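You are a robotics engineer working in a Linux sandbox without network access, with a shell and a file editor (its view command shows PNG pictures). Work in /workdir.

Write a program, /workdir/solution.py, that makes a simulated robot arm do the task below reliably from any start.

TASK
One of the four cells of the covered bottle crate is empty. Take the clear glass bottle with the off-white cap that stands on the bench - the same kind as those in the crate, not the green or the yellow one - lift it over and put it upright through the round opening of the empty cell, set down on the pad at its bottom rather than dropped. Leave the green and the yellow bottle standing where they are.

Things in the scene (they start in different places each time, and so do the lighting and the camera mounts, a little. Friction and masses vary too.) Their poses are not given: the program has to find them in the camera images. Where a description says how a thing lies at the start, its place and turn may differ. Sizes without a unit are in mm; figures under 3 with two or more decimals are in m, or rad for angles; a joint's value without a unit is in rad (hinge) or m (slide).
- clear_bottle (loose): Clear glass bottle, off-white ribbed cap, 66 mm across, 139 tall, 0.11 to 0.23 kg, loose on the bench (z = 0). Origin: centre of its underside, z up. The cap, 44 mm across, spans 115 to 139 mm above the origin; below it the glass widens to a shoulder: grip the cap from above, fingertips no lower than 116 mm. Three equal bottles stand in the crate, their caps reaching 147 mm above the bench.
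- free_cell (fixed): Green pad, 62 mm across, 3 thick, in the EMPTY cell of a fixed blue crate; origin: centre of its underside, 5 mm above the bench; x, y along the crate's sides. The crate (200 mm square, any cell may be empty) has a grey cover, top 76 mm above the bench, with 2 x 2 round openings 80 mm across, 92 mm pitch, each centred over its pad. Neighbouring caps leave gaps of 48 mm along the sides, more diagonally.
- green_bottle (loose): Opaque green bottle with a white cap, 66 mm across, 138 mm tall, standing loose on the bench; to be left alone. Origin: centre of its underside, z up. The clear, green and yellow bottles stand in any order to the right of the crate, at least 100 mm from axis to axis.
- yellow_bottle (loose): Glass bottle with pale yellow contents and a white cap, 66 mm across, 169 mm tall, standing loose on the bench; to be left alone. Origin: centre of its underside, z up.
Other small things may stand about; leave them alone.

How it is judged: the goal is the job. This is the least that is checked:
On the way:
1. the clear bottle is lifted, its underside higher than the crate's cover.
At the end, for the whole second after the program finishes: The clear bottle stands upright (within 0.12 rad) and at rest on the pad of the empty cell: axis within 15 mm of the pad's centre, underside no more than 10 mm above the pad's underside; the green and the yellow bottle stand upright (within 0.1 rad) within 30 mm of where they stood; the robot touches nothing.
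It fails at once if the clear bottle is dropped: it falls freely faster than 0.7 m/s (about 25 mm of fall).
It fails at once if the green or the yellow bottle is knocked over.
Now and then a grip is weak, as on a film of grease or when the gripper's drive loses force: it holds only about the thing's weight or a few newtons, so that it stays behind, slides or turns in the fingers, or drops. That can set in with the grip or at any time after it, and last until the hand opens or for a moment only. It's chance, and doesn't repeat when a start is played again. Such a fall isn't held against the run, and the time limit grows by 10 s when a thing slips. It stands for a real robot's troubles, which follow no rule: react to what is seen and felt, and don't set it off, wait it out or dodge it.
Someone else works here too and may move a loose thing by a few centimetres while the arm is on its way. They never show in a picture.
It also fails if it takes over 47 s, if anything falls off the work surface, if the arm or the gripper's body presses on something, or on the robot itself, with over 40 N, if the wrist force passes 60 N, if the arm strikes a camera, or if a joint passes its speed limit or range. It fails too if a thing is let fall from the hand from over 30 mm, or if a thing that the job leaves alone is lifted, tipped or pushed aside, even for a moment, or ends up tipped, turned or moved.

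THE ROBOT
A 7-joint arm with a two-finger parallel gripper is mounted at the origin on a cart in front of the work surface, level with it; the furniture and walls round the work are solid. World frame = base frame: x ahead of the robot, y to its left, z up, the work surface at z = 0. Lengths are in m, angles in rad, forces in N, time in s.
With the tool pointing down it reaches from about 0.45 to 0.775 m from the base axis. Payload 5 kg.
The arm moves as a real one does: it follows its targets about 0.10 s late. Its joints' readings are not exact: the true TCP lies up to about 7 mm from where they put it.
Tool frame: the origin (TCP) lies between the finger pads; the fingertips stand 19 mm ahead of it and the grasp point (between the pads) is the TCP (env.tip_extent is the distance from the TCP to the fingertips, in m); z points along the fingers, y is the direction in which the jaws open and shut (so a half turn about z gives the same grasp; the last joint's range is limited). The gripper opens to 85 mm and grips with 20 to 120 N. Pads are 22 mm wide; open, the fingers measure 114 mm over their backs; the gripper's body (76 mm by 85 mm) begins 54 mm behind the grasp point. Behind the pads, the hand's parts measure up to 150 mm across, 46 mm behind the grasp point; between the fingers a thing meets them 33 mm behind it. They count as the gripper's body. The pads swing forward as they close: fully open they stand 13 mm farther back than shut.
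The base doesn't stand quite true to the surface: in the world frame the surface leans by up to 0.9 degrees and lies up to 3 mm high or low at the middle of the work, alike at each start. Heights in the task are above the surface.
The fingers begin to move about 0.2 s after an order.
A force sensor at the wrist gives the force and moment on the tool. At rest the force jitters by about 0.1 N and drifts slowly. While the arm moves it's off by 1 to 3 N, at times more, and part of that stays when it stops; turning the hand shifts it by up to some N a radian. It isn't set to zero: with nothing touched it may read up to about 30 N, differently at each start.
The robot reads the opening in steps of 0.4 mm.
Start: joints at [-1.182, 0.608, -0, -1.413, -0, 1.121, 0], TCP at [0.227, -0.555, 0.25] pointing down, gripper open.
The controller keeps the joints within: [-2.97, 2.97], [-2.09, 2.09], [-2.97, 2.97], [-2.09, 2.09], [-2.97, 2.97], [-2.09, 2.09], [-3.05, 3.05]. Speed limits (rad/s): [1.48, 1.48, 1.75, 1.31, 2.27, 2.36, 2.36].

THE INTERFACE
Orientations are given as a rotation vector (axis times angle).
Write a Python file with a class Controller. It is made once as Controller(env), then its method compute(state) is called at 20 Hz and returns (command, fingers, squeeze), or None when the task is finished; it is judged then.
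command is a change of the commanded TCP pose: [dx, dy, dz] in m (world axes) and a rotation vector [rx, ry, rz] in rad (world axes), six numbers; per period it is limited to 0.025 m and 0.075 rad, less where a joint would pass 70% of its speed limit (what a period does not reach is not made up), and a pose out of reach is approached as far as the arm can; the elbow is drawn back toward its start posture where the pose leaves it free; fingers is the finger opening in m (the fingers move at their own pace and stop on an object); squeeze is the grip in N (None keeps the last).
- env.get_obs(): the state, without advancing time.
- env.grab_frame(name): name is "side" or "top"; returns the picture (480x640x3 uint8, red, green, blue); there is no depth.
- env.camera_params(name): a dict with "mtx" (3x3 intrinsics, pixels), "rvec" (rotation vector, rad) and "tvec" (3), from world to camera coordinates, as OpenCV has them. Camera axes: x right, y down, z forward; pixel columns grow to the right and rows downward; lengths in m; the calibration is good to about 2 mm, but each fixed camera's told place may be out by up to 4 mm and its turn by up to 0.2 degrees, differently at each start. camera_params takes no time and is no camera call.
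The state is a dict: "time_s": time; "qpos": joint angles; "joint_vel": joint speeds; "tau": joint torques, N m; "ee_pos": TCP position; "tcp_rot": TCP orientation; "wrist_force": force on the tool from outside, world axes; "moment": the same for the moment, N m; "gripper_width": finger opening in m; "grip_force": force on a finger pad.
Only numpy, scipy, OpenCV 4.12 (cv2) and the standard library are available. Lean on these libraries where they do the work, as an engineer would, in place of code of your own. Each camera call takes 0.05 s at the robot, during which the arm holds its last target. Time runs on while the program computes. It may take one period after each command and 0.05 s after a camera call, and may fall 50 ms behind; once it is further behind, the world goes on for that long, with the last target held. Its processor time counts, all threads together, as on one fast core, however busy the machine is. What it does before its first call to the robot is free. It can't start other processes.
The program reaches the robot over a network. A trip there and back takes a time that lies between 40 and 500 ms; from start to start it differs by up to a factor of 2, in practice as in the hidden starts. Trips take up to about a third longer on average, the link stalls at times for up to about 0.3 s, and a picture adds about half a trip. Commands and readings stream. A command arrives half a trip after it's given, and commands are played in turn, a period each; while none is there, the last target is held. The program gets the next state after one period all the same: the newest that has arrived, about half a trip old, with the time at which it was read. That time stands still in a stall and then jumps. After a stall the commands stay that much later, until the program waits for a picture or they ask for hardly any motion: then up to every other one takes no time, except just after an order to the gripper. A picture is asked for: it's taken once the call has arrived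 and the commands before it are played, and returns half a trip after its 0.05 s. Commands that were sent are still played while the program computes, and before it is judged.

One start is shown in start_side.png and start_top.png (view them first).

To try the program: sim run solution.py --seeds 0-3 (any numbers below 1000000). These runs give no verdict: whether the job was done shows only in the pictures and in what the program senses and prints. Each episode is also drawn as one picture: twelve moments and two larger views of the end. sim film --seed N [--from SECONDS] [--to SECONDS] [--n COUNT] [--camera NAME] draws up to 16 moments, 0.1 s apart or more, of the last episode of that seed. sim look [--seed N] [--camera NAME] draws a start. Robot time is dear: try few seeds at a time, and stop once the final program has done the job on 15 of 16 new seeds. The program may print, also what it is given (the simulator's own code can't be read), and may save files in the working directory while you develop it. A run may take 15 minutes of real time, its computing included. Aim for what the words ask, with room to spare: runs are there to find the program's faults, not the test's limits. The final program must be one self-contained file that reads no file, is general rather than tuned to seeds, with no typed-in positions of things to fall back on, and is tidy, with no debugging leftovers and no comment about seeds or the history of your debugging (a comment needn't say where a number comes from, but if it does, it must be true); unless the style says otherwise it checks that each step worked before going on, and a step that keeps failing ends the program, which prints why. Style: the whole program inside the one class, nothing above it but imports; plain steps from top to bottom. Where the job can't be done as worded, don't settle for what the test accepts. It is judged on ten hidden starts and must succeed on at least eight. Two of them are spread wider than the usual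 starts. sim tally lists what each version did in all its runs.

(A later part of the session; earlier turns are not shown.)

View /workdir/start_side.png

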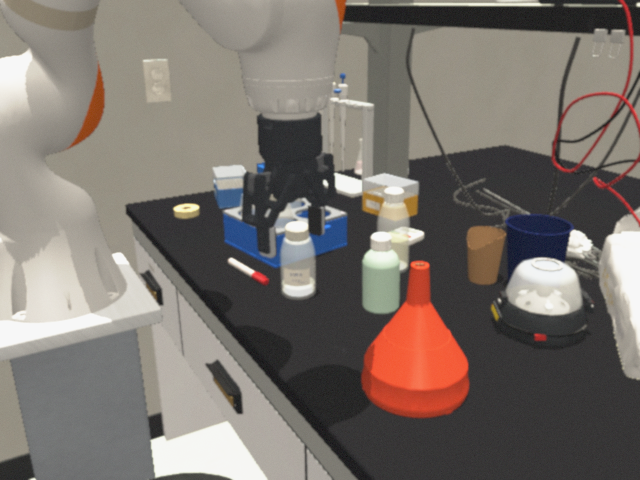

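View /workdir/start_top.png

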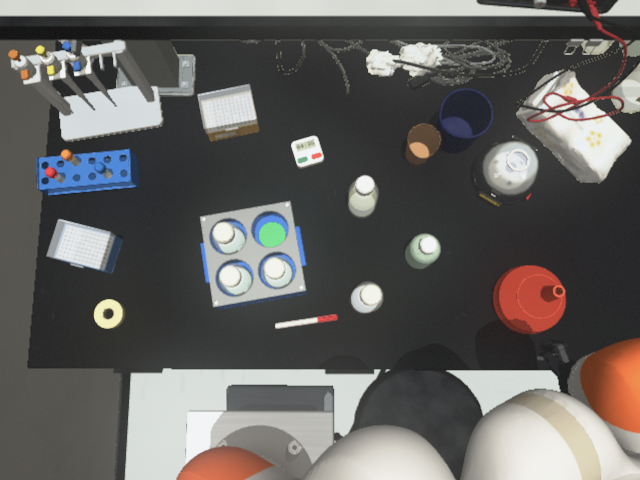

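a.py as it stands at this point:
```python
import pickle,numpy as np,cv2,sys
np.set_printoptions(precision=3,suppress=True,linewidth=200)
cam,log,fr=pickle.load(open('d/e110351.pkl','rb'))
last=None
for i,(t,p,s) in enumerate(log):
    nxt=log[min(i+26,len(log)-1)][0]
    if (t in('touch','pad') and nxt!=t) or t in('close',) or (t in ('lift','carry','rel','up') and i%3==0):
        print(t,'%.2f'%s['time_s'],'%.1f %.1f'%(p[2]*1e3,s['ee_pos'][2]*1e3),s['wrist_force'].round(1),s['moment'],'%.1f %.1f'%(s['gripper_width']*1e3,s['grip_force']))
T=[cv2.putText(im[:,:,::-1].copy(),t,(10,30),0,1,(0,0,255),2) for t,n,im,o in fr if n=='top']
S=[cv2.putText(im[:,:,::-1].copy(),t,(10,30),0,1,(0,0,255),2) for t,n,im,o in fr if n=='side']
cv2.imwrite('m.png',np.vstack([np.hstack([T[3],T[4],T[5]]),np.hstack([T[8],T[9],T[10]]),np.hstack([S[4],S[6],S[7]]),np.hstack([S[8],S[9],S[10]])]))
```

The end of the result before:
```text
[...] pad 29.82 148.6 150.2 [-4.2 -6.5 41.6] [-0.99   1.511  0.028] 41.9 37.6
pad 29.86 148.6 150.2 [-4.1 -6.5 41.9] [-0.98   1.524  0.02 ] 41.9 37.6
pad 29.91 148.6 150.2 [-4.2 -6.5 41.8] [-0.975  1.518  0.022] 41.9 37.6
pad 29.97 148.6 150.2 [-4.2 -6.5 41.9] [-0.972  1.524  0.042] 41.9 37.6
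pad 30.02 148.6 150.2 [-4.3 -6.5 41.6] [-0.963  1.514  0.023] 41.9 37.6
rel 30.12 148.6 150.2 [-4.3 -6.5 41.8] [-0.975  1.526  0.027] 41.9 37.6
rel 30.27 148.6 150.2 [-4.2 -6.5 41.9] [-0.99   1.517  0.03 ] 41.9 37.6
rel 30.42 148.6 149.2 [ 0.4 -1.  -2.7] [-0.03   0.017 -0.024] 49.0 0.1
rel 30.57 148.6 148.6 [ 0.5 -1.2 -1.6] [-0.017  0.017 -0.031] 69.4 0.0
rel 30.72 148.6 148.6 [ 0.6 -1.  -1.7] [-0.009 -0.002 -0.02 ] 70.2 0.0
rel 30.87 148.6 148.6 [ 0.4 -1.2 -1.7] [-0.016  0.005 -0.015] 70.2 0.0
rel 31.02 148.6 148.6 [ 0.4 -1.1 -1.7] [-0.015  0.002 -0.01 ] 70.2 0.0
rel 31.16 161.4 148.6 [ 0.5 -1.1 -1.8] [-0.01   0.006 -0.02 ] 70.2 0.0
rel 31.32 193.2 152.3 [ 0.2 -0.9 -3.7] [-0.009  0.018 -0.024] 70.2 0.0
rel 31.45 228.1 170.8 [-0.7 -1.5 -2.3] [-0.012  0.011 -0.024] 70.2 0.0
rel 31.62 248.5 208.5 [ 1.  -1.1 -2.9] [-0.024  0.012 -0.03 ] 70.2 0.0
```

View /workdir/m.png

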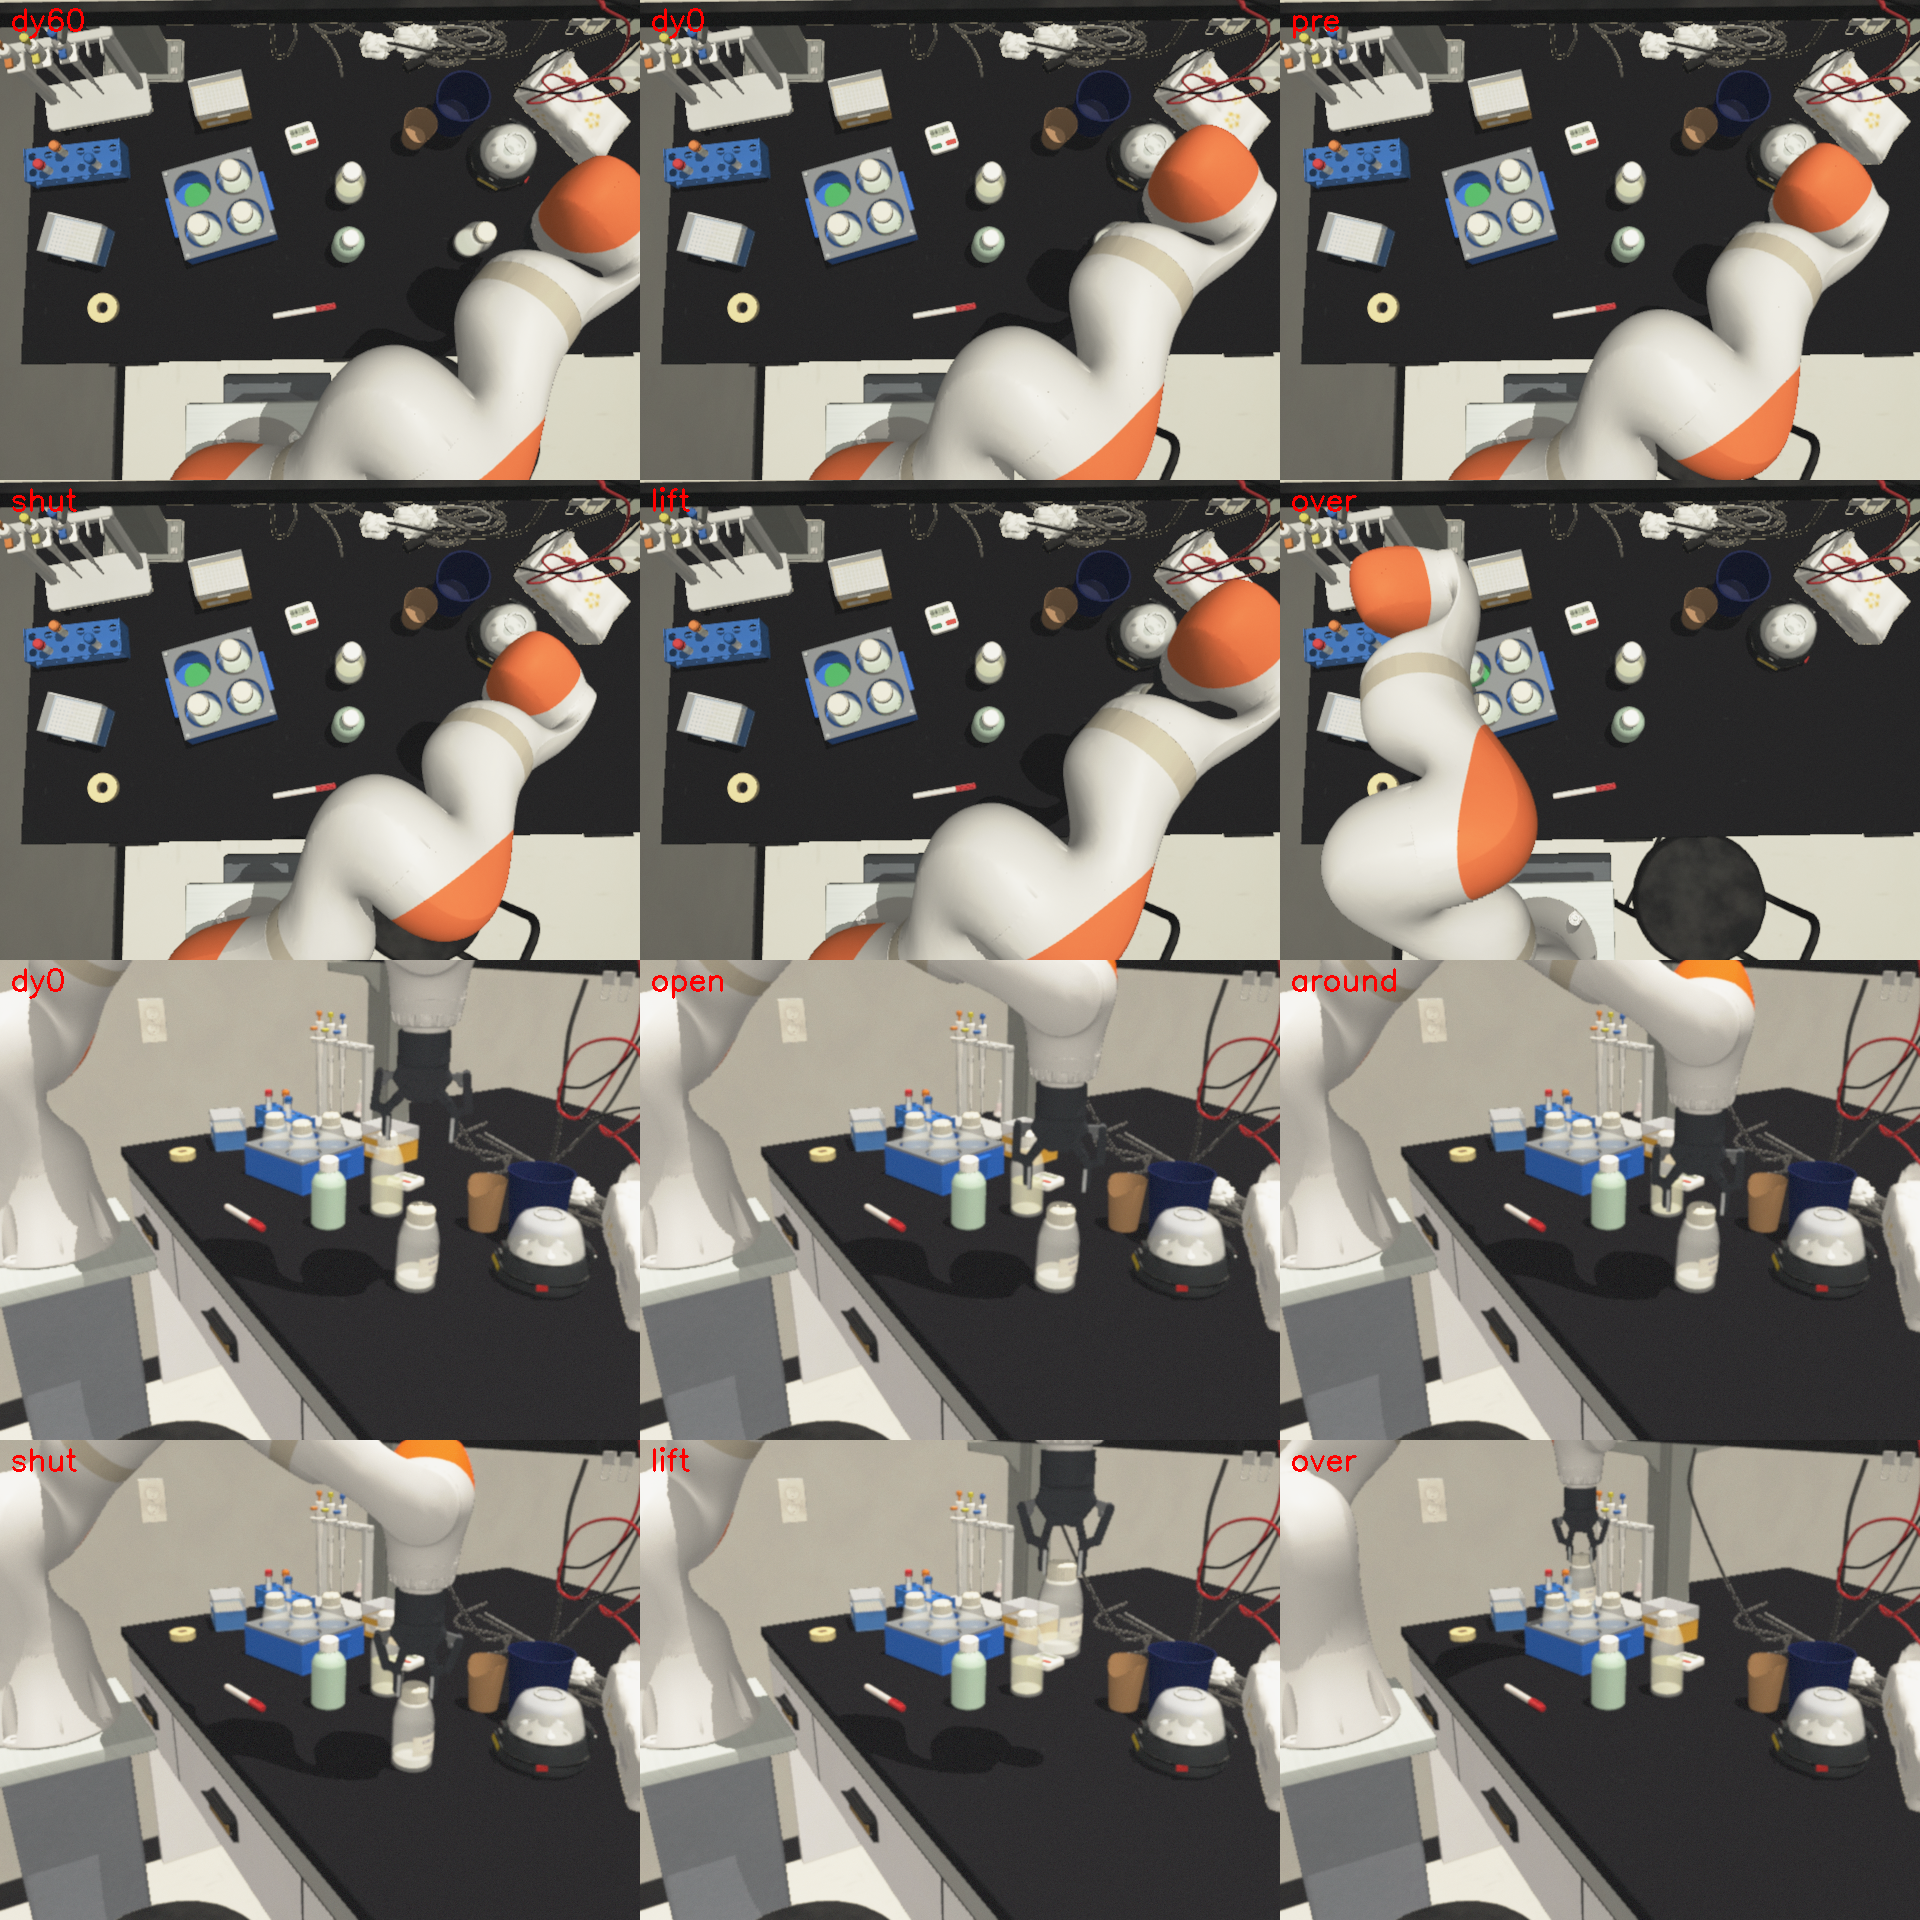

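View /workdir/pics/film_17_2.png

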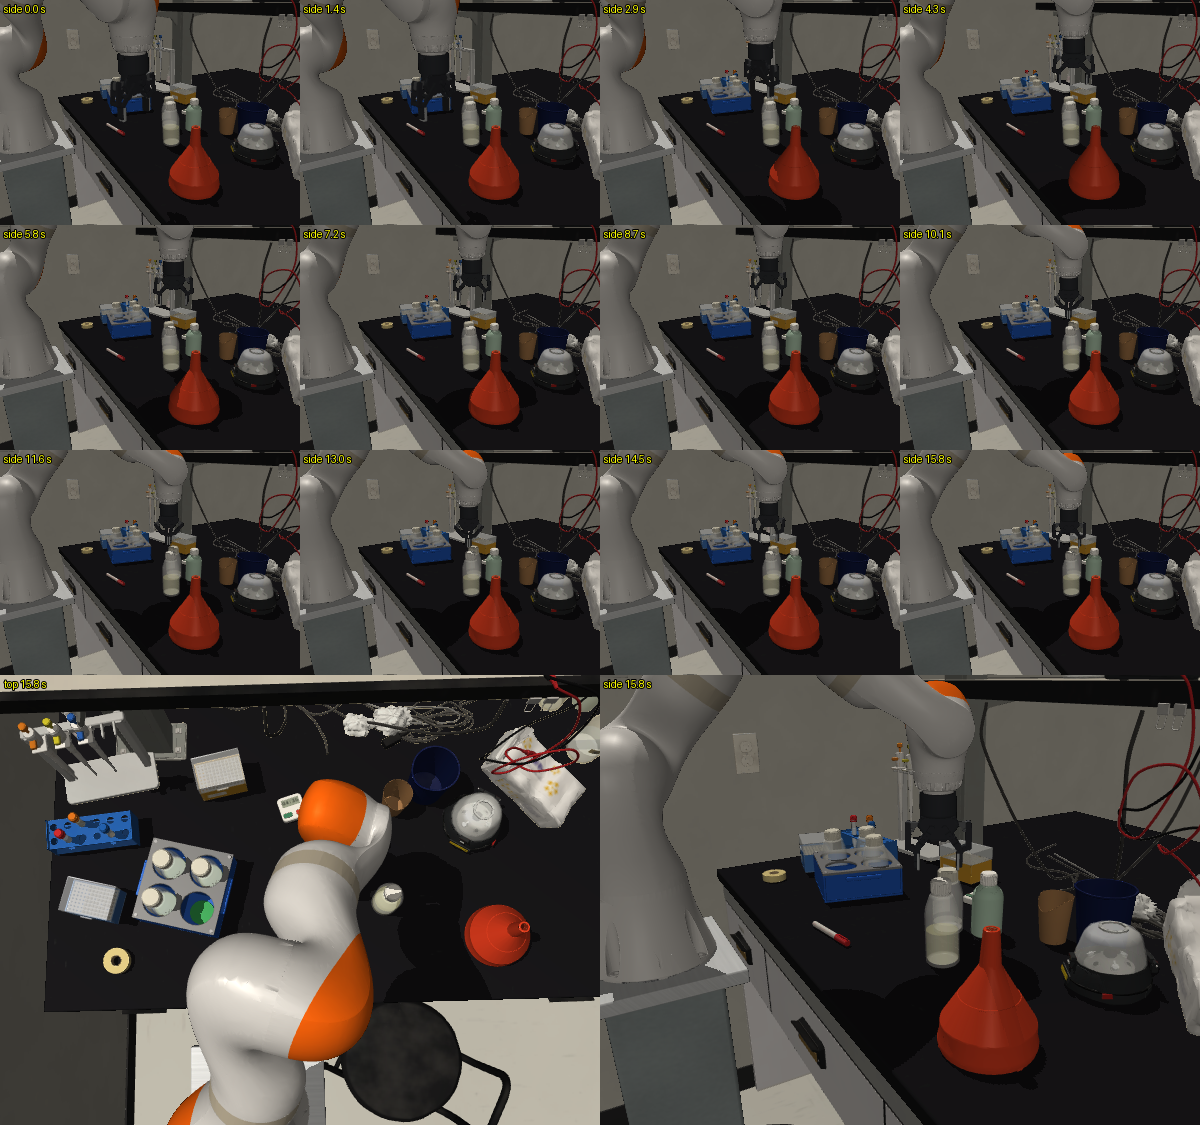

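```bash
cd /workdir; cat > solution.py <<'E'
import cv2
import numpy as np
from scipy import ndimage, optimize
from scipy.spatial.transform import Rotation


class Controller:
    """Puts the clear bottle into the empty cell of the crate.

    The job is the generator `job`: each value it yields is one period's command.
    """

    PERIOD = 0.05

    # The things (m).
    HEIGHT = {"clear": 0.139, "green": 0.138, "yellow": 0.169}
    BOTTLE_RADIUS = 0.033
    COVER_Z = 0.076
    PAD_Z = 0.008
    OPENING_RADIUS = 0.040
    SURFACE_LEAN = 0.016

    # The part of the bench that is searched, and the grid it is drawn on (m).
    BENCH_CORNER = np.array([0.33, -0.58])
    BENCH_SIZE = np.array([0.49, 0.96])
    GRID = 0.002

    # Heights of the TCP (m).
    TRAVEL_Z = 0.28
    CLEAR_Z = 0.22
    HOVER_Z = 0.157
    GRIP_Z = 0.139

    # The hand.
    OPEN = 0.085
    RELEASE = 0.066
    CAP_GRIP = (0.038, 0.046)
    SQUEEZE = 30.0
    SLIDE = 0.018          # how far the cap can slide in the pads and still be held
    SENSOR_TO_TCP = 0.21

    # Contact is stiff, about 20 N/mm, and is felt late. When feeling its way down,
    # the target is kept within this lead of the last reported height (m).
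    BRISK_LEAD = 0.0018
    GENTLE_LEAD = 0.0010
    TOUCH_FORCE = 3.0

    def __init__(self, env):
        self.env = env
        self.camera = {name: env.camera_params(name) for name in ("top", "side")}
        self.state = env.get_obs()
        self.target = np.array(self.state["ee_pos"], float)
        self.yaw = self.jaw_yaw() % np.pi
        self.fingers = self.OPEN
        self.holding = False
        self.cell = None
        self.bottles = {}
        self.steps = self.job()

    def compute(self, state):
        self.state = state
        try:
            return next(self.steps), self.fingers, self.SQUEEZE
        except StopIteration:
            return None
        except RuntimeError as reason:
            print("Giving up:", reason)
            return None

    # ------------------------------------------------------------------ the job

    def job(self):
        self.survey()
        for _ in range(4):
            yield from self.hover_over_bottle()
            hand_offset = yield from self.grip_cap()
            if hand_offset is not None:
                if (yield from self.carry_to(self.cell + hand_offset)):
                    yield from self.lower_into_cell()
            yield from self.let_go()
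            if (yield from self.bottle_is_in_cell()):
                print("The clear bottle stands in the cell.")
                return
        raise RuntimeError("the bottle is not in the cell after four tries")

    def survey(self):
        """Find the empty cell and the three bottles on the bench."""
        for _ in range(3):
            picture = self.env.grab_frame("top")
            self.cell = self.find_empty_cell(picture)
            if self.cell is not None:
                self.update_bottles(picture)
                if len(self.bottles) == 3:
                    return
        if self.cell is None:
            raise RuntimeError("no empty cell is in view")
        if "clear" not in self.bottles:
            raise RuntimeError("the clear bottle is not in view")

    def hover_over_bottle(self):
        """Bring the open hand just over the cap, and be sure the bottle is still there.

        The arm then hides it from the top camera, so the side camera keeps watch.
        If that is in doubt, the arm steps aside for another look from above.
        """
        for visit in range(4):
            last_seen = self.bottles["clear"]
            yield from self.look_at_bottle()
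            bottle = self.bottles["clear"]
            before = self.env.grab_frame("side")
            yield from self.move([[*bottle, self.TRAVEL_Z - 0.03], [*bottle, self.HOVER_Z]],
                                 self.choose_yaw())
            if self.looks_unmoved(before, self.env.grab_frame("side")):
                return
            if visit > 0 and np.linalg.norm(bottle - last_seen) < 0.004:
                return
            print("The bottle may have been moved: looking again.")
        raise RuntimeError("the bottle keeps moving")

    def look_at_bottle(self):
        for distance in (0.14, 0.26):
            yield from self.step_aside(self.bottles["clear"], distance, self.choose_yaw())
            if "clear" in self.update_bottles(self.env.grab_frame("top")):
                return
        raise RuntimeError("the clear bottle is not seen standing on the bench")

    def grip_cap(self):
        """Grip the cap. Returns where the arm reports the TCP relative to the held
        bottle's place as the top camera would give it, or None if the grip failed.

        The jaws close slowly: the opening at which the first pad touches tells how
        far they then push the bottle to centre it.
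        """
        if (yield from self.feel_down(self.GRIP_Z + 0.004, self.BRISK_LEAD)) is not None:
            print("A finger met something on the way down.")
            return None
        yield from self.move([[*self.target[:2], self.GRIP_Z]])
        rest = yield from self.mean_wrench(4)
        jaw = np.array([np.cos(self.yaw), np.sin(self.yaw)])
        first_touch, pushes, last_width = None, [], self.state["gripper_width"]
        for _ in range(70):
            self.fingers = max(self.fingers - 0.0016, 0.0)
            yield np.zeros(6)
            width, moment = self.state["gripper_width"], self.wrench()[3:] - rest[3:]
            if self.state["grip_force"] > 0.5 * self.SQUEEZE or width < self.CAP_GRIP[0]:
                break
            push = jaw @ [-moment[1], moment[0]]
            if first_touch is None and (self.state["grip_force"] > 0.05 or abs(push) > 0.05):
                first_touch = (width + last_width) / 2
            if first_touch is not None and len(pushes) < 3:
                pushes.append(push)
            last_width = width
        self.fingers = 0.0
        yield from self.wait(0.25)
        width = self.state["gripper_width"]
        if not self.CAP_GRIP[0] < width < self.CAP_GRIP[1]:
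            print(f"The fingers closed to {width * 1000:.0f} mm, which is not the cap.")
            return None
        self.holding = True
        if first_touch is None:
            return np.zeros(2)
        return jaw * np.sign(sum(pushes)) * (first_touch - width) / 2

    def carry_to(self, place):
        """Lift the bottle over whatever is on the way and hang it above the opening."""
        start = self.target[:2]
        tallest = self.PAD_Z + self.HEIGHT["clear"]
        if "yellow" not in self.bottles or self.gap(self.bottles["yellow"], start, place) < 0.09:
            tallest = self.HEIGHT["yellow"]
        high = self.GRIP_Z + tallest + self.SLIDE + 0.012
        self.height_doubt = 0.002 + self.SURFACE_LEAN * np.linalg.norm(place - start)
        low = self.GRIP_Z + self.COVER_Z + self.height_doubt
        yield from self.move([[*start, high], [*place, high]], speed=0.25, rounded=False)
        yield from self.move([[*place, low]], speed=0.2)
        return not self.grip_lost()

    def lower_into_cell(self):
        """Feel the way through the opening, then down onto the pad."""
        rim, pad = self.GRIP_Z + self.COVER_Z, self.GRIP_Z + self.PAD_Z
        doubt = self.height_doubt
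        for _ in range(6):
            load = yield from self.feel_down(rim - doubt - 0.002, self.BRISK_LEAD)
            if load is None:
                break
            print("The bottle met the rim: shifting it.")
            yield from self.shift_off_rim(load)
        else:
            raise RuntimeError("the bottle does not go through the opening")
        yield from self.move([[*self.target[:2], pad + doubt + self.SLIDE]], speed=0.08)
        load = yield from self.feel_down(pad + doubt, self.BRISK_LEAD)
        if load is None:
            load = yield from self.feel_down(pad - doubt - 0.004, self.GENTLE_LEAD)
        if load is None and not self.grip_lost():
            raise RuntimeError("the bottle does not reach the pad")

    def shift_off_rim(self, load):
        """Rise a little and step away from the point at which the underside touched."""
        force, moment = load[:3], load[3:]
        depth = self.SENSOR_TO_TCP + self.GRIP_Z
        contact = np.array([-moment[1], moment[0]]) - depth * force[:2]
        above = self.target + [0, 0, 0.004]
        yield from self.move([above, above - [*(0.004 * contact / np.linalg.norm(contact)), 0]],
                             speed=0.03, rounded=False)

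    def let_go(self):
        self.holding = False
        self.fingers = self.RELEASE
        for _ in range(40):
            yield np.zeros(6)
            if self.state["gripper_width"] > self.RELEASE - 0.004:
                return
        raise RuntimeError("the hand does not open")

    def bottle_is_in_cell(self):
        yield from self.step_aside(self.target[:2], 0.2, self.yaw)
        self.fingers = self.OPEN
        picture = self.env.grab_frame("top")
        cap_z = self.PAD_Z + self.HEIGHT["clear"]
        return any(np.linalg.norm(self.at_height(cap, cap_z) - self.cell) < 0.015
                   for cap in self.find_caps(picture))

    def choose_yaw(self):
        """The jaw direction that keeps the fingers clear of the other bottles and,
        where there is a choice, leaves the cap in view of the side camera."""
        bottle = self.bottles["clear"]
        others = [xy for kind, xy in self.bottles.items() if kind != "clear"]
        sight = bottle - self.camera_place("side")[:2]
        sight /= np.linalg.norm(sight)

        def merit(yaw):
            jaw = np.array([np.cos(yaw), np.sin(yaw)])
            room = [self.gap(xy, bottle - 0.07 * jaw, bottle + 0.07 * jaw) for xy in others]
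            return min(room + [0.075]) - 0.005 * abs(jaw @ sight)

        midway = bottle + self.cell
        return max(np.arctan2(midway[1], midway[0]) + np.linspace(0, np.pi, 37), key=merit)

    @staticmethod
    def gap(point, a, b):
        """Distance from a point to the line segment from a to b."""
        along = np.clip((point - a) @ (b - a) / ((b - a) @ (b - a)), 0, 1)
        return np.linalg.norm(a + along * (b - a) - point)

    # ------------------------------------------------------------------ moving and feeling

    def command(self, position, yaw):
        change = np.r_[position - self.target, 0, 0, yaw - self.yaw]
        self.target, self.yaw = np.array(position), yaw
        return change

    def wait(self, seconds):
        for _ in range(round(seconds / self.PERIOD)):
            yield np.zeros(6)

    def move(self, points, yaw=None, speed=0.3, rounded=True):
        """Go through the points and wait until the arm is there. Stops if the grip is lost."""
        yaw = self.yaw if yaw is None else yaw
        for _ in range(3):
            for pose in self.trajectory(points, yaw, speed, rounded):
                if self.grip_lost():
                    return
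                yield self.command(pose[:3], pose[3])
            for _ in range(30):
                yaw_error = (self.jaw_yaw() - yaw + np.pi / 2) % np.pi - np.pi / 2
                if np.linalg.norm(self.state["ee_pos"] - self.target) < 0.0006 and abs(yaw_error) < 0.02:
                    return
                yield np.zeros(6)
            # A command that was cut short is not made up: go on from where the arm is.
            self.target, self.yaw = np.array(self.state["ee_pos"]), yaw + yaw_error
            points = points[-1:]
        raise RuntimeError("the arm does not reach its target")

    def trajectory(self, points, yaw, speed, rounded):
        """Poses (x, y, z, yaw), one per period. The turn is over before a last leg of several."""
        knots = np.array([[*self.target, self.yaw]] + [[*point, yaw] for point in points])
        if len(knots) > 3:
            knots[1:-2, 3] = self.yaw
        legs = np.diff(knots, axis=0)
        times = np.maximum(np.linalg.norm(legs[:, :3], axis=1) / speed, abs(legs[:, 3]) / 1.3)
        counts = np.ceil(times / self.PERIOD).astype(int)
        blend = int(np.clip(counts.sum(), 3, 8))
        poses = [knots[:1]] * (blend - 1)
        for start, end, count in zip(knots, knots[1:], counts):
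            poses.append(np.linspace(start, end, count + 1)[1:])
            if not rounded:
                poses += [end[None]] * (blend // 2)
        poses += [knots[-1:]] * (blend if rounded else blend - blend // 2)
        return np.lib.stride_tricks.sliding_window_view(np.vstack(poses), blend, axis=0).mean(axis=2)

    def step_aside(self, place, distance, yaw):
        """Swing the arm to the right of a place, so that the top camera sees it."""
        reach = np.linalg.norm(place)
        bearing = np.arctan2(place[1], place[0]) - distance / reach
        points = [[reach * np.cos(bearing), reach * np.sin(bearing), self.TRAVEL_Z]]
        if self.target[2] < self.TRAVEL_Z - 0.01:
            points.insert(0, [*self.target[:2], self.TRAVEL_Z])
        for pose in self.trajectory(points + points[-1:], yaw, 0.3, True):
            yield self.command(pose[:3], pose[3])

    def feel_down(self, lowest, lead):
        """Creep down to a height. On touching something, stop resting lightly on it
        and return the load (force, moment) that was felt; else return None."""
        rest = yield from self.mean_wrench(3)
        for _ in range(400):
            height = self.state["ee_pos"][2]
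            if self.wrench()[2] - rest[2] > self.TOUCH_FORCE:
                yield self.command([*self.target[:2], height - 0.0002], self.yaw)
                yield from self.wait(0.3)
                return (yield from self.mean_wrench(4)) - rest
            if height < lowest + 0.0004 or self.grip_lost():
                return None
            z = np.clip(max(height - lead, lowest), self.target[2] - lead / 3, self.target[2])
            yield self.command([*self.target[:2], z], self.yaw)
        raise RuntimeError("the arm does not go down")

    def wrench(self):
        return np.r_[self.state["wrist_force"], self.state["moment"]]

    def mean_wrench(self, count):
        readings = []
        for _ in range(count):
            yield np.zeros(6)
            readings.append(self.wrench())
        return np.mean(readings, axis=0)

    def jaw_yaw(self):
        jaw = Rotation.from_rotvec(self.state["tcp_rot"]).apply([0, 1, 0])
        return np.arctan2(jaw[1], jaw[0])

    def grip_lost(self):
        return self.holding and self.state["gripper_width"] < self.CAP_GRIP[0] - 0.004

    # ------------------------------------------------------------------ seeing

    def find_empty_cell(self, picture):
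        """Centre of the opening through which the green pad shows, or None."""
        view = cv2.cvtColor(self.plan_view(picture, self.COVER_Z), cv2.COLOR_RGB2HSV)
        green = cv2.inRange(view, (50, 90, 50), (85, 255, 255)) > 0
        patches, _ = ndimage.label(view[..., 1] > 90)
        green_area = np.bincount(patches[green], minlength=1)
        if green_area.max() * self.GRID ** 2 < 0.0008:
            return None
        guess = self.BENCH_CORNER + self.GRID * np.array(ndimage.center_of_mass(patches == green_area.argmax()))
        saturation = cv2.cvtColor(picture, cv2.COLOR_RGB2HSV)[..., 1].astype(np.float32)
        centre, radius = self.fit_disc(saturation, guess, self.COVER_Z, self.OPENING_RADIUS)
        return centre if abs(radius - self.OPENING_RADIUS) < 0.003 else None

    def find_caps(self, picture):
        """Centres of the white discs of a cap's size, taken to be at the clear cap's height."""
        z = self.HEIGHT["clear"]
        grey = cv2.cvtColor(picture, cv2.COLOR_RGB2GRAY).astype(np.float32)
        view = self.plan_view(grey, z)
        dx, dy = cv2.Sobel(view, -1, 1, 0), cv2.Sobel(view, -1, 0, 1)
        strength = cv2.magnitude(dx, dy) + 30
        row, column = np.mgrid[-13:14, -13:14].astype(np.float32)
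        distance = np.hypot(row, column) + 1e-6
        roundness = 0
        for radius in (0.017, 0.019, 0.021):
            ring = np.exp(-((distance - radius / self.GRID) / 0.7) ** 2)
            ring /= ring.sum() * distance
            roundness = np.maximum(roundness, -cv2.filter2D(dx / strength, -1, ring * column)
                                   - cv2.filter2D(dy / strength, -1, ring * row))
        peaks = (roundness == cv2.dilate(roundness, np.ones((15, 15)))) & (roundness > 0.72)
        caps = []
        for guess in self.BENCH_CORNER + self.GRID * np.argwhere(peaks):
            colour = self.cap_colour(picture, guess)
            if colour.min() > 90 and colour.min() > 0.8 * colour.max():
                caps.append(self.fit_disc(grey, guess, z, 0.020)[0])
        return caps

    def update_bottles(self, picture):
        """Name the caps beside the crate by their bottles' colours and last places.
        Returns the kinds that were seen."""
        caps = [cap for cap in self.find_caps(picture) if not self.is_in_crate(picture, cap)]
        kinds = list(self.HEIGHT)
        cost = np.zeros((len(caps), len(kinds)))
        for i, cap in enumerate(caps):
            tint = self.body_tint(picture, cap)
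            for j, kind in enumerate(kinds):
                cost[i, j] = np.linalg.norm(tint - self.TINT[kind]) / 15
                if kind in self.bottles:
                    moved = np.linalg.norm(self.at_height(cap, self.HEIGHT[kind]) - self.bottles[kind])
                    cost[i, j] += min(moved / 0.06, 1) - 0.7
        seen = []
        for i, j in zip(*optimize.linear_sum_assignment(cost)):
            if cost[i, j] < 1.2:
                self.bottles[kinds[j]] = self.at_height(caps[i], self.HEIGHT[kinds[j]])
                seen.append(kinds[j])
        return seen

    # How much greener and yellower than its cap each bottle's body looks (of 255).
    TINT = {"clear": (1, -4), "green": (19, 7), "yellow": (2, 19)}

    def is_in_crate(self, picture, cap):
        return np.linalg.norm(cap - self.cell) < 0.145 and np.median(
            self.sample(picture, self.rings(cap, self.COVER_Z, [0.044, 0.048]))) > 90

    def cap_colour(self, picture, cap):
        points = self.rings(cap, self.HEIGHT["clear"], [0.005, 0.011])
        return np.median(self.sample(picture, points).reshape(-1, 3), axis=0)

    def body_tint(self, picture, cap):
        points = self.rings(cap, 0.04, [0.012, 0.017, 0.022, 0.027])
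        off_cap = np.linalg.norm(self.project("top", points)
                                 - self.project("top", [*cap, self.HEIGHT["clear"]]), axis=2)
        body = np.median(self.sample(picture, points)[off_cap > np.percentile(off_cap, 85)], axis=0)
        red, green, blue = body - self.cap_colour(picture, cap)
        return np.array([green - red, (red + green) / 2 - blue])

    def looks_unmoved(self, before, after):
        """Whether the edges of the clear bottle lie alike in two side pictures."""
        camera = self.camera_place("side")[:2]
        whole = self.outline("clear")
        visible = whole.copy()
        for kind, place in self.bottles.items():
            if np.linalg.norm(place - camera) < np.linalg.norm(self.bottles["clear"] - camera):
                visible &= ~self.outline(kind)
        if visible.sum() < 0.4 * whole.sum():
            return False
        for order in ((1, 0), (0, 1)):
            edges = [cv2.Sobel(np.log(cv2.cvtColor(picture, cv2.COLOR_RGB2GRAY) + np.float32(20)),
                               -1, *order)[visible] for picture in (before, after)]
            if np.corrcoef(*edges)[0, 1] < 0.8:
                return False
        return True

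    def outline(self, kind):
        """Mask of a bottle in the side picture, with a little margin."""
        place, height = self.bottles[kind], self.HEIGHT[kind]
        points = np.vstack([self.rings(place, z, [radius]) for z, radius in
                            ((-0.005, 0.039), (height - 0.04, 0.039), (height, 0.027))])
        mask = np.zeros((480, 640), np.uint8)
        cv2.fillConvexPoly(mask, cv2.convexHull(self.project("side", points).round().astype(np.int32)), 1)
        return mask > 0

    def fit_disc(self, image, centre, z, radius):
        """Fit a level circle to the edge at which the top image falls off outward."""
        for band in (0.006, 0.003):
            points = self.rings(centre, z, radius + np.arange(-band, band, 0.0003))
            values = self.sample(image, points)
            steepest = (values[:, :-4] - values[:, 4:]).argmax(axis=1) + 2
            edge = points[np.arange(len(points)), steepest, :2]
            fit = optimize.least_squares(lambda c: np.linalg.norm(edge - c[:2], axis=1) - c[2],
                                         [*centre, radius], loss="cauchy", f_scale=0.0006,
                                         x_scale=0.001, max_nfev=8)
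            centre, radius = fit.x[:2], fit.x[2]
        return centre, radius

    @staticmethod
    def rings(centre, z, radii):
        """Points on level circles, indexed by angle and radius."""
        angle, radius = np.meshgrid(np.linspace(0, 2 * np.pi, 48, endpoint=False), radii, indexing="ij")
        return np.dstack([centre[0] + radius * np.cos(angle), centre[1] + radius * np.sin(angle),
                          np.full(angle.shape, z)])

    def sample(self, image, points):
        pixels = self.project("top", points).astype(np.float32)
        return cv2.remap(image, pixels, None, cv2.INTER_CUBIC)

    def plan_view(self, image, z):
        """The top image redrawn on a level plane: rows along x, columns along y."""
        camera = self.camera["top"]
        turn = cv2.Rodrigues(camera["rvec"])[0]
        homography = camera["mtx"] @ np.column_stack(
            [turn[:, 1] * self.GRID, turn[:, 0] * self.GRID, turn @ [*self.BENCH_CORNER, z] + camera["tvec"]])
        rows, columns = (self.BENCH_SIZE / self.GRID).astype(int)
        return cv2.warpPerspective(image, homography, (columns, rows),
                                   flags=cv2.INTER_LINEAR | cv2.WARP_INVERSE_MAP)

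    def project(self, name, points):
        camera, points = self.camera[name], np.asarray(points, float)
        pixels, _ = cv2.projectPoints(points.reshape(-1, 3), camera["rvec"], camera["tvec"], camera["mtx"], None)
        return pixels.reshape(*points.shape[:-1], 2)

    def camera_place(self, name):
        return -cv2.Rodrigues(self.camera[name]["rvec"])[0].T @ self.camera[name]["tvec"]

    def at_height(self, cap, z):
        """Where a cap from `find_caps` is if its top lies at height z."""
        camera = self.camera_place("top")
        return camera[:2] + (cap - camera[:2]) * (camera[2] - z) / (camera[2] - self.HEIGHT["clear"])
E
cat > t.py <<'E'
import glob,pickle,time,numpy as np
from solution import Controller
np.set_printoptions(precision=3,suppress=True,linewidth=200)
class Env:
    def __init__(s,d): s.d=d
    def camera_params(s,n): return s.d[n+'_p']
    def grab_frame(s,n): return s.d[n]
    def get_obs(s): return dict(ee_pos=[.227,-.555,.25],tcp_rot=[2.609,-1.75,0])
for f in sorted(glob.glob('d/s*')):
    d=pickle.load(open(f,'rb')); c=Controller(Env(d)); t=time.process_time(); c.survey(); t=time.process_time()-t
    caps=c.find_caps(d['top'])
    print('%.2f'%t,len(caps),sum(c.is_in_crate(d['top'],k) for k in caps),c.cell,[(k,c.bottles[k],c.body_tint(d['top'],min(caps,key=lambda q:np.linalg.norm(q-c.bottles[k])))) for k in sorted(c.bottles)],round(c.choose_yaw(),2))
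E
python3 t.py | sed 's/array//g'
cat > dbg_tail.py <<'E'


import pickle as _pk
_Base = Controller
class _Env:
    def __init__(s, env, c): s.e=env; s.c=c
    def __getattr__(s, k): return getattr(s.e, k)
    def grab_frame(s, n):
        im=s.e.grab_frame(n); s.c.frames.append((n,im,s.c.state["time_s"],dict(s.c.bottles),s.c.target.copy())); return im
class Controller(_Base):
    def __init__(s, env):
        s.frames=[]; s.log=[]; s.tag=""; super().__init__(_Env(env,s))
        s.id=int(abs(s.camera["top"]["tvec"][0])*1e6); print("id",s.id); s.f=open("/workdir/d/r%d.pkl"%s.id,"wb"); _pk.dump(("cam",s.camera),s.f)
    def compute(s, st):
        r=super().compute(st)
        for fr in s.frames: _pk.dump(("fr",fr),s.f)
        s.frames=[]; _pk.dump(("st",(s.tag,s.target.copy(),s.fingers,st)),s.f); s.f.flush()
        return r
def _wrap(name, show):
    def g(s,*a,**k):
        old=s.tag; s.tag=name
        r=yield from getattr(_Base,name)(s,*a,**k)
        s.tag=old
        if show and (name!="feel_down" or r is not None): print("%.1f"%s.state["time_s"],name,np.round(s.state["ee_pos"]*1e3,1),"w%.1f"%(s.state["gripper_width"]*1e3),None if r is None else np.round(np.array(r,float),4))
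        return r
    setattr(Controller,name,g)
for _n in ("hover_over_bottle","grip_cap","carry_to","lower_into_cell","feel_down","let_go","bottle_is_in_cell","set_down","stand_up"):
    if hasattr(_Base,_n): _wrap(_n,_n not in("let_go","lower_into_cell"))
E
cat > go.sh <<'E'
cat solution.py dbg_tail.py > dbg.py; sim run dbg.py --seeds $1 | grep -v "drawn\|printed:" | sed 's/(forces smoothed.*limit)//'
E
```

```text
0.56 6 3 [0.605 0.139] [('clear', ([ 0.488, -0.466]), ([5. , 2.5])), ('green', ([ 0.485, -0.194]), ([16., 10.])), ('yellow', ([ 0.611, -0.198]), ([ 1. , 27.5]))] 2.5
0.54 6 3 [0.49  0.011] [('clear', ([ 0.477, -0.332]), ([ 1. , -1.5])), ('green', ([ 0.588, -0.177]), ([15. ,  4.5])), ('yellow', ([ 0.5  , -0.202]), ([ 1. , 20.5]))] 2.56
0.39 6 3 [0.555 0.064] [('clear', ([ 0.584, -0.273]), ([ 3. , -3.5])), ('green', ([ 0.514, -0.377]), ([7. , 5.5])), ('yellow', ([ 0.502, -0.171]), ([ 3. , 15.5]))] 2.79
0.37 6 3 [0.504 0.05 ] [('clear', ([ 0.555, -0.377]), ([ 2., -8.])), ('green', ([ 0.616, -0.215]), ([7. , 7.5])), ('yellow', ([ 0.478, -0.21 ]), ([ 3. , 15.5]))] 2.49
0.41 6 3 [0.489 0.194] [('clear', ([ 0.53, -0.14]), ([0., 0.])), ('green', ([ 0.426, -0.189]), ([23. ,  6.5])), ('yellow', ([ 0.511, -0.337]), ([ 0., 16.]))] 2.58
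0.58 6 3 [0.478 0.131] [('clear', ([ 0.563, -0.187]), ([ 3. , -0.5])), ('green', ([ 0.643, -0.26 ]), ([13.,  4.])), ('yellow', ([ 0.486, -0.32 ]), ([ 0., 22.]))] 0.03
0.45 6 3 [0.44 0.15] [('clear', ([ 0.575, -0.291]), ([ 4., -7.])), ('green', ([ 0.638, -0.213]), ([ 6., 11.])), ('yellow', ([ 0.506, -0.361]), ([ 4., 20.]))] 2.48
0.45 6 3 [0.533 0.031] [('clear', ([ 0.556, -0.256]), ([ 2., -2.])), ('green', ([ 0.419, -0.209]), ([21. ,  5.5])), ('yellow', ([ 0.471, -0.377]), ([ 2., 11.]))] 2.5
0.49 6 3 [0.542 0.112] [('clear', ([ 0.421, -0.42 ]), ([ 3. , -1.5])), ('green', ([ 0.472, -0.246]), ([17. ,  7.5])), ('yellow', ([ 0.598, -0.179]), ([ 1. , 19.5]))] 2.57
0.52 6 3 [ 0.563 -0.011] [('clear', ([ 0.436, -0.373]), ([ 2., -7.])), ('green', ([ 0.622, -0.21 ]), ([10.,  5.])), ('yellow', ([ 0.456, -0.145]), ([ 1. , 15.5]))] 2.6
0.41 6 3 [0.488 0.148] [('clear', ([ 0.486, -0.094]), ([ 1. , -1.5])), ('green', ([ 0.505, -0.323]), ([14.,  6.])), ('yellow', ([ 0.604, -0.244]), ([-1. , 22.5]))] 2.67
0.42 6 3 [0.496 0.032] [('clear', ([ 0.423, -0.32 ]), ([ 3. , -4.5])), ('green', ([ 0.639, -0.184]), ([11. ,  4.5])), ('yellow', ([ 0.492, -0.177]), ([ 1. , 15.5]))] 2.66
0.41 6 3 [0.644 0.187] [('clear', ([ 0.506, -0.246]), ([ 1.5 , -1.25])), ('green', ([ 0.458, -0.383]), ([14.,  4.])), ('yellow', ([ 0.416, -0.161]), ([ 0., 25.]))] 3.0
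0.41 6 3 [0.572 0.082] [('clear', ([ 0.631, -0.226]), ([2., 0.])), ('green', ([ 0.495, -0.336]), ([14.,  3.])), ('yellow', ([ 0.49 , -0.194]), ([ 1. , 14.5]))] 2.5
```

```bash
cd /workdir; python3 - <<'E'
s=open('solution.py').read()
s=s.replace("""        red, green, blue = body - self.cap_colour(picture, cap)
""","""        white = self.cap_colour(picture, cap)
        red, green, blue = 230 * (body / body.mean() - white / white.mean())
""").replace("0.048]))) > 90","0.048]))) > 75").replace('''"green": (19, 7), "yellow": (2, 19)''','''"green": (23, 10), "yellow": (2, 21)''')
s=s.replace("        self.env = env\n","        cv2.setNumThreads(1)\n        self.env = env\n")
open('solution.py','w').write(s)
E
python3 t.py | sed 's/array//g'; python3 -m cProfile -s tottime t.py | sed -n 15,32p; rm d/e*; sh go.sh 0-3
```

```text
0.40 6 3 [0.605 0.139] [('clear', ([ 0.488, -0.466]), ([5.115, 4.438])), ('green', ([ 0.485, -0.194]), ([24.264, 16.909])), ('yellow', ([ 0.611, -0.198]), ([ 1.113, 31.443]))] 2.5
0.45 6 3 [0.49  0.011] [('clear', ([ 0.477, -0.332]), ([ 0.964, -0.895])), ('green', ([ 0.588, -0.177]), ([26.403,  8.749])), ('yellow', ([ 0.5  , -0.202]), ([ 1.039, 21.406]))] 2.56
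0.53 6 3 [0.555 0.064] [('clear', ([ 0.584, -0.273]), ([ 4.014, -3.911])), ('green', ([ 0.514, -0.377]), ([20.849, 12.323])), ('yellow', ([ 0.502, -0.171]), ([ 3.804, 17.486]))] 2.79
0.52 6 3 [0.504 0.05 ] [('clear', ([ 0.555, -0.377]), ([ 2.874, -8.82 ])), ('green', ([ 0.616, -0.215]), ([21.198, 15.996])), ('yellow', ([ 0.478, -0.21 ]), ([ 3.749, 17.108]))] 2.49
0.51 6 3 [0.489 0.194] [('clear', ([ 0.53, -0.14]), ([0.   , 0.247])), ('green', ([ 0.426, -0.189]), ([28.238,  7.98 ])), ('yellow', ([ 0.511, -0.337]), ([ 0.   , 16.235]))] 2.58
0.51 6 3 [0.478 0.131] [('clear', ([ 0.563, -0.187]), ([3.173, 0.822])), ('green', ([ 0.643, -0.26 ]), ([26.776,  9.929])), ('yellow', ([ 0.486, -0.32 ]), ([ 0.  , 24.21]))] 0.03
0.56 6 3 [0.44 0.15] [('clear', ([ 0.575, -0.291]), ([ 5.05 , -6.718])), ('green', ([ 0.638, -0.213]), ([17.612, 22.345])), ('yellow', ([ 0.506, -0.361]), ([ 5.145, 23.018]))] 2.48
0.38 6 3 [0.533 0.031] [('clear', ([ 0.556, -0.256]), ([ 2.451, -2.451])), ('green', ([ 0.419, -0.209]), ([29.451,  7.28 ])), ('yellow', ([ 0.471, -0.377]), ([ 2.56 , 13.771]))] 2.5
0.33 6 3 [0.542 0.112] [('clear', ([ 0.421, -0.42 ]), ([ 3.339, -0.993])), ('green', ([ 0.472, -0.246]), ([27.88 , 11.675])), ('yellow', ([ 0.598, -0.179]), ([ 1.334, 22.031]))] 2.57
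0.33 6 3 [ 0.563 -0.011] [('clear', ([ 0.436, -0.373]), ([ 2.62 , -6.843])), ('green', ([ 0.622, -0.21 ]), ([26.548, 11.726])), ('yellow', ([ 0.456, -0.145]), ([ 1.444, 18.445]))] 2.6
0.34 6 3 [0.488 0.148] [('clear', ([ 0.486, -0.094]), ([ 0.89 , -0.817])), ('green', ([ 0.505, -0.323]), ([25.026, 11.581])), ('yellow', ([ 0.604, -0.244]), ([-1.06, 24.2 ]))] 2.67
0.34 6 3 [0.496 0.032] [('clear', ([ 0.423, -0.32 ]), ([ 3.281, -4.179])), ('green', ([ 0.639, -0.184]), ([28.53, 10.29])), ('yellow', ([ 0.492, -0.177]), ([ 1.275, 17.055]))] 2.66
0.33 6 3 [0.644 0.187] [('clear', ([ 0.506, -0.246]), ([1.482, 0.022])), ('green', ([ 0.458, -0.383]), ([28.163,  9.122])), ('yellow', ([ 0.416, -0.161]), ([-0.172, 28.434]))] 3.0
0.34 6 3 [0.572 0.082] [('clear', ([ 0.631, -0.226]), ([2.153, 0.817])), ('green', ([ 0.495, -0.336]), ([25.222,  6.274])), ('yellow', ([ 0.49 , -0.194]), ([ 1.03 , 15.026]))] 2.5
         1682855 function calls (1661843 primitive calls) in 14.059 seconds

   Ordered by: internal time

   ncalls  tottime  percall  cumtime  percall filename:lineno(function)
      168    8.539    0.051    8.539    0.051 {filter2D}
      966    0.485    0.001    0.485    0.001 {projectPoints}
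    25320    0.184    0.000    0.339    0.000 _linalg.py:2623(norm)
    34251    0.172    0.000    0.172    0.000 {method 'reduce' of 'numpy.ufunc' objects}
     1873    0.128    0.000    0.282    0.000 _decomp_svd.py:16(svd)
    91/88    0.119    0.001    0.128    0.001 {built-in method _imp.create_dynamic}
      505    0.118    0.000    0.118    0.000 {built-in method marshal.loads}
      364    0.114    0.000    2.109    0.006 trf.py:415(trf_no_bounds)
       28    0.101    0.004   11.853    0.423 solution.py:349(find_caps)
     9334    0.098    0.000    0.257    0.000 solution.py:445(<lambda>)
     2237    0.092    0.000    0.935    0.000 _numdiff.py:278(approx_derivative)
       42    0.085    0.002    0.085    0.002 {warpPerspective}
     2237    0.080    0.000    0.479    0.000 _numdiff.py:663(_dense_difference)
seed 0: ran (27.38 s, 0.46 s of it while the program computed)
  peaks : {'wrist_N': 18.74, 'joint_speed': 0.42}
    id 102014
    4.6 hover_over_bottle [ 476.9 -332.6  157.3] w85.1 None
    9.7 grip_cap [ 477.2 -332.8  139.2] w41.9 [ 0.0025 -0.0016]
    13.9 carry_to [492.    9.8 222.8] w41.9 1.0
    23.5 feel_down [492.3   9.8 149.7] w41.9 [-0.2486 -0.374   8.6592 -0.0263  0.2477  0.0102]
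    25.6 bottle_is_in_cell [ 465.1 -137.4  280. ] w65.9 1.0
    The clear bottle stands in the cell.
seed 1: ran (32.24 s, 0.47 s of it while the program computed)
  peaks : {'wrist_N': 14.78, 'joint_speed': 0.47}
    id 110351
    4.3 hover_over_bottle [ 488.2 -466.2  157.3] w85.1 None
    9.4 grip_cap [ 488.4 -466.4  139.2] w41.9 [ 0.008 -0.006]
    14.6 carry_to [612.8 133.4 226.9] w41.6 1.0
    24.7 feel_down [613.  133.4 152.9] w41.6 [-1.1005 -0.7586  7.5512 -0.1524  0.3653  0.0191]
    26.8 bottle_is_in_cell [623.2 -52.5 280. ] w65.9 0.0
    Giving up: the clear bottle is not seen standing on the bench
seed 2: ran (37.97 s, 0.42 s of it while the program computed)
  peaks : {'wrist_N': 25.99, 'joint_speed': 0.34}; upsets: ['clear_bottle was moved 19 mm at 3.8 s']
    id 97955
    The bottle may have been moved: looking again.
    The bottle may have been moved: looking again.
    11.9 hover_over_bottle [ 579.5 -197.2  157.4] w85.1 None
    17.6 grip_cap [ 579.6 -197.3  139.2] w42.3 [-0.0021 -0.0006]
    22.1 carry_to [475.6 130.8 222.7] w41.9 1.0
    34.0 feel_down [475.7 130.8 149.1] w41.9 [-2.0012 -1.0665  9.0941 -0.2516  0.4571 -0.0118]
    36.1 bottle_is_in_cell [487.1 -39.3 280. ] w65.9 1.0
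    The clear bottle stands in the cell.
seed 3: ran (34.62 s, 0.51 s of it while the program computed)
  peaks : {'wrist_N': 17.2, 'joint_speed': 0.38}; upsets: ['clear_bottle was moved 25 mm at 3.5 s']
    id 104720
    The bottle may have been moved: looking again.
    8.6 hover_over_bottle [ 518.2 -116.8  157.3] w85.1 None
    14.3 grip_cap [ 518.6 -117.   139.2] w41.9 [ 0.0017 -0.001 ]
    18.4 carry_to [490.7 193.3 222.1] w41.9 1.0
    28.1 feel_down [491.  193.3 150.3] w41.9 [-3.6130e-01 -1.2408e+00  7.4261e+00 -1.5250e-01  1.9940e-01  7.1000e-03]
    30.2 bottle_is_in_cell [523.9  18.1 280. ] w65.9 0.0
    Giving up: the clear bottle is not seen standing on the bench
4 run
```

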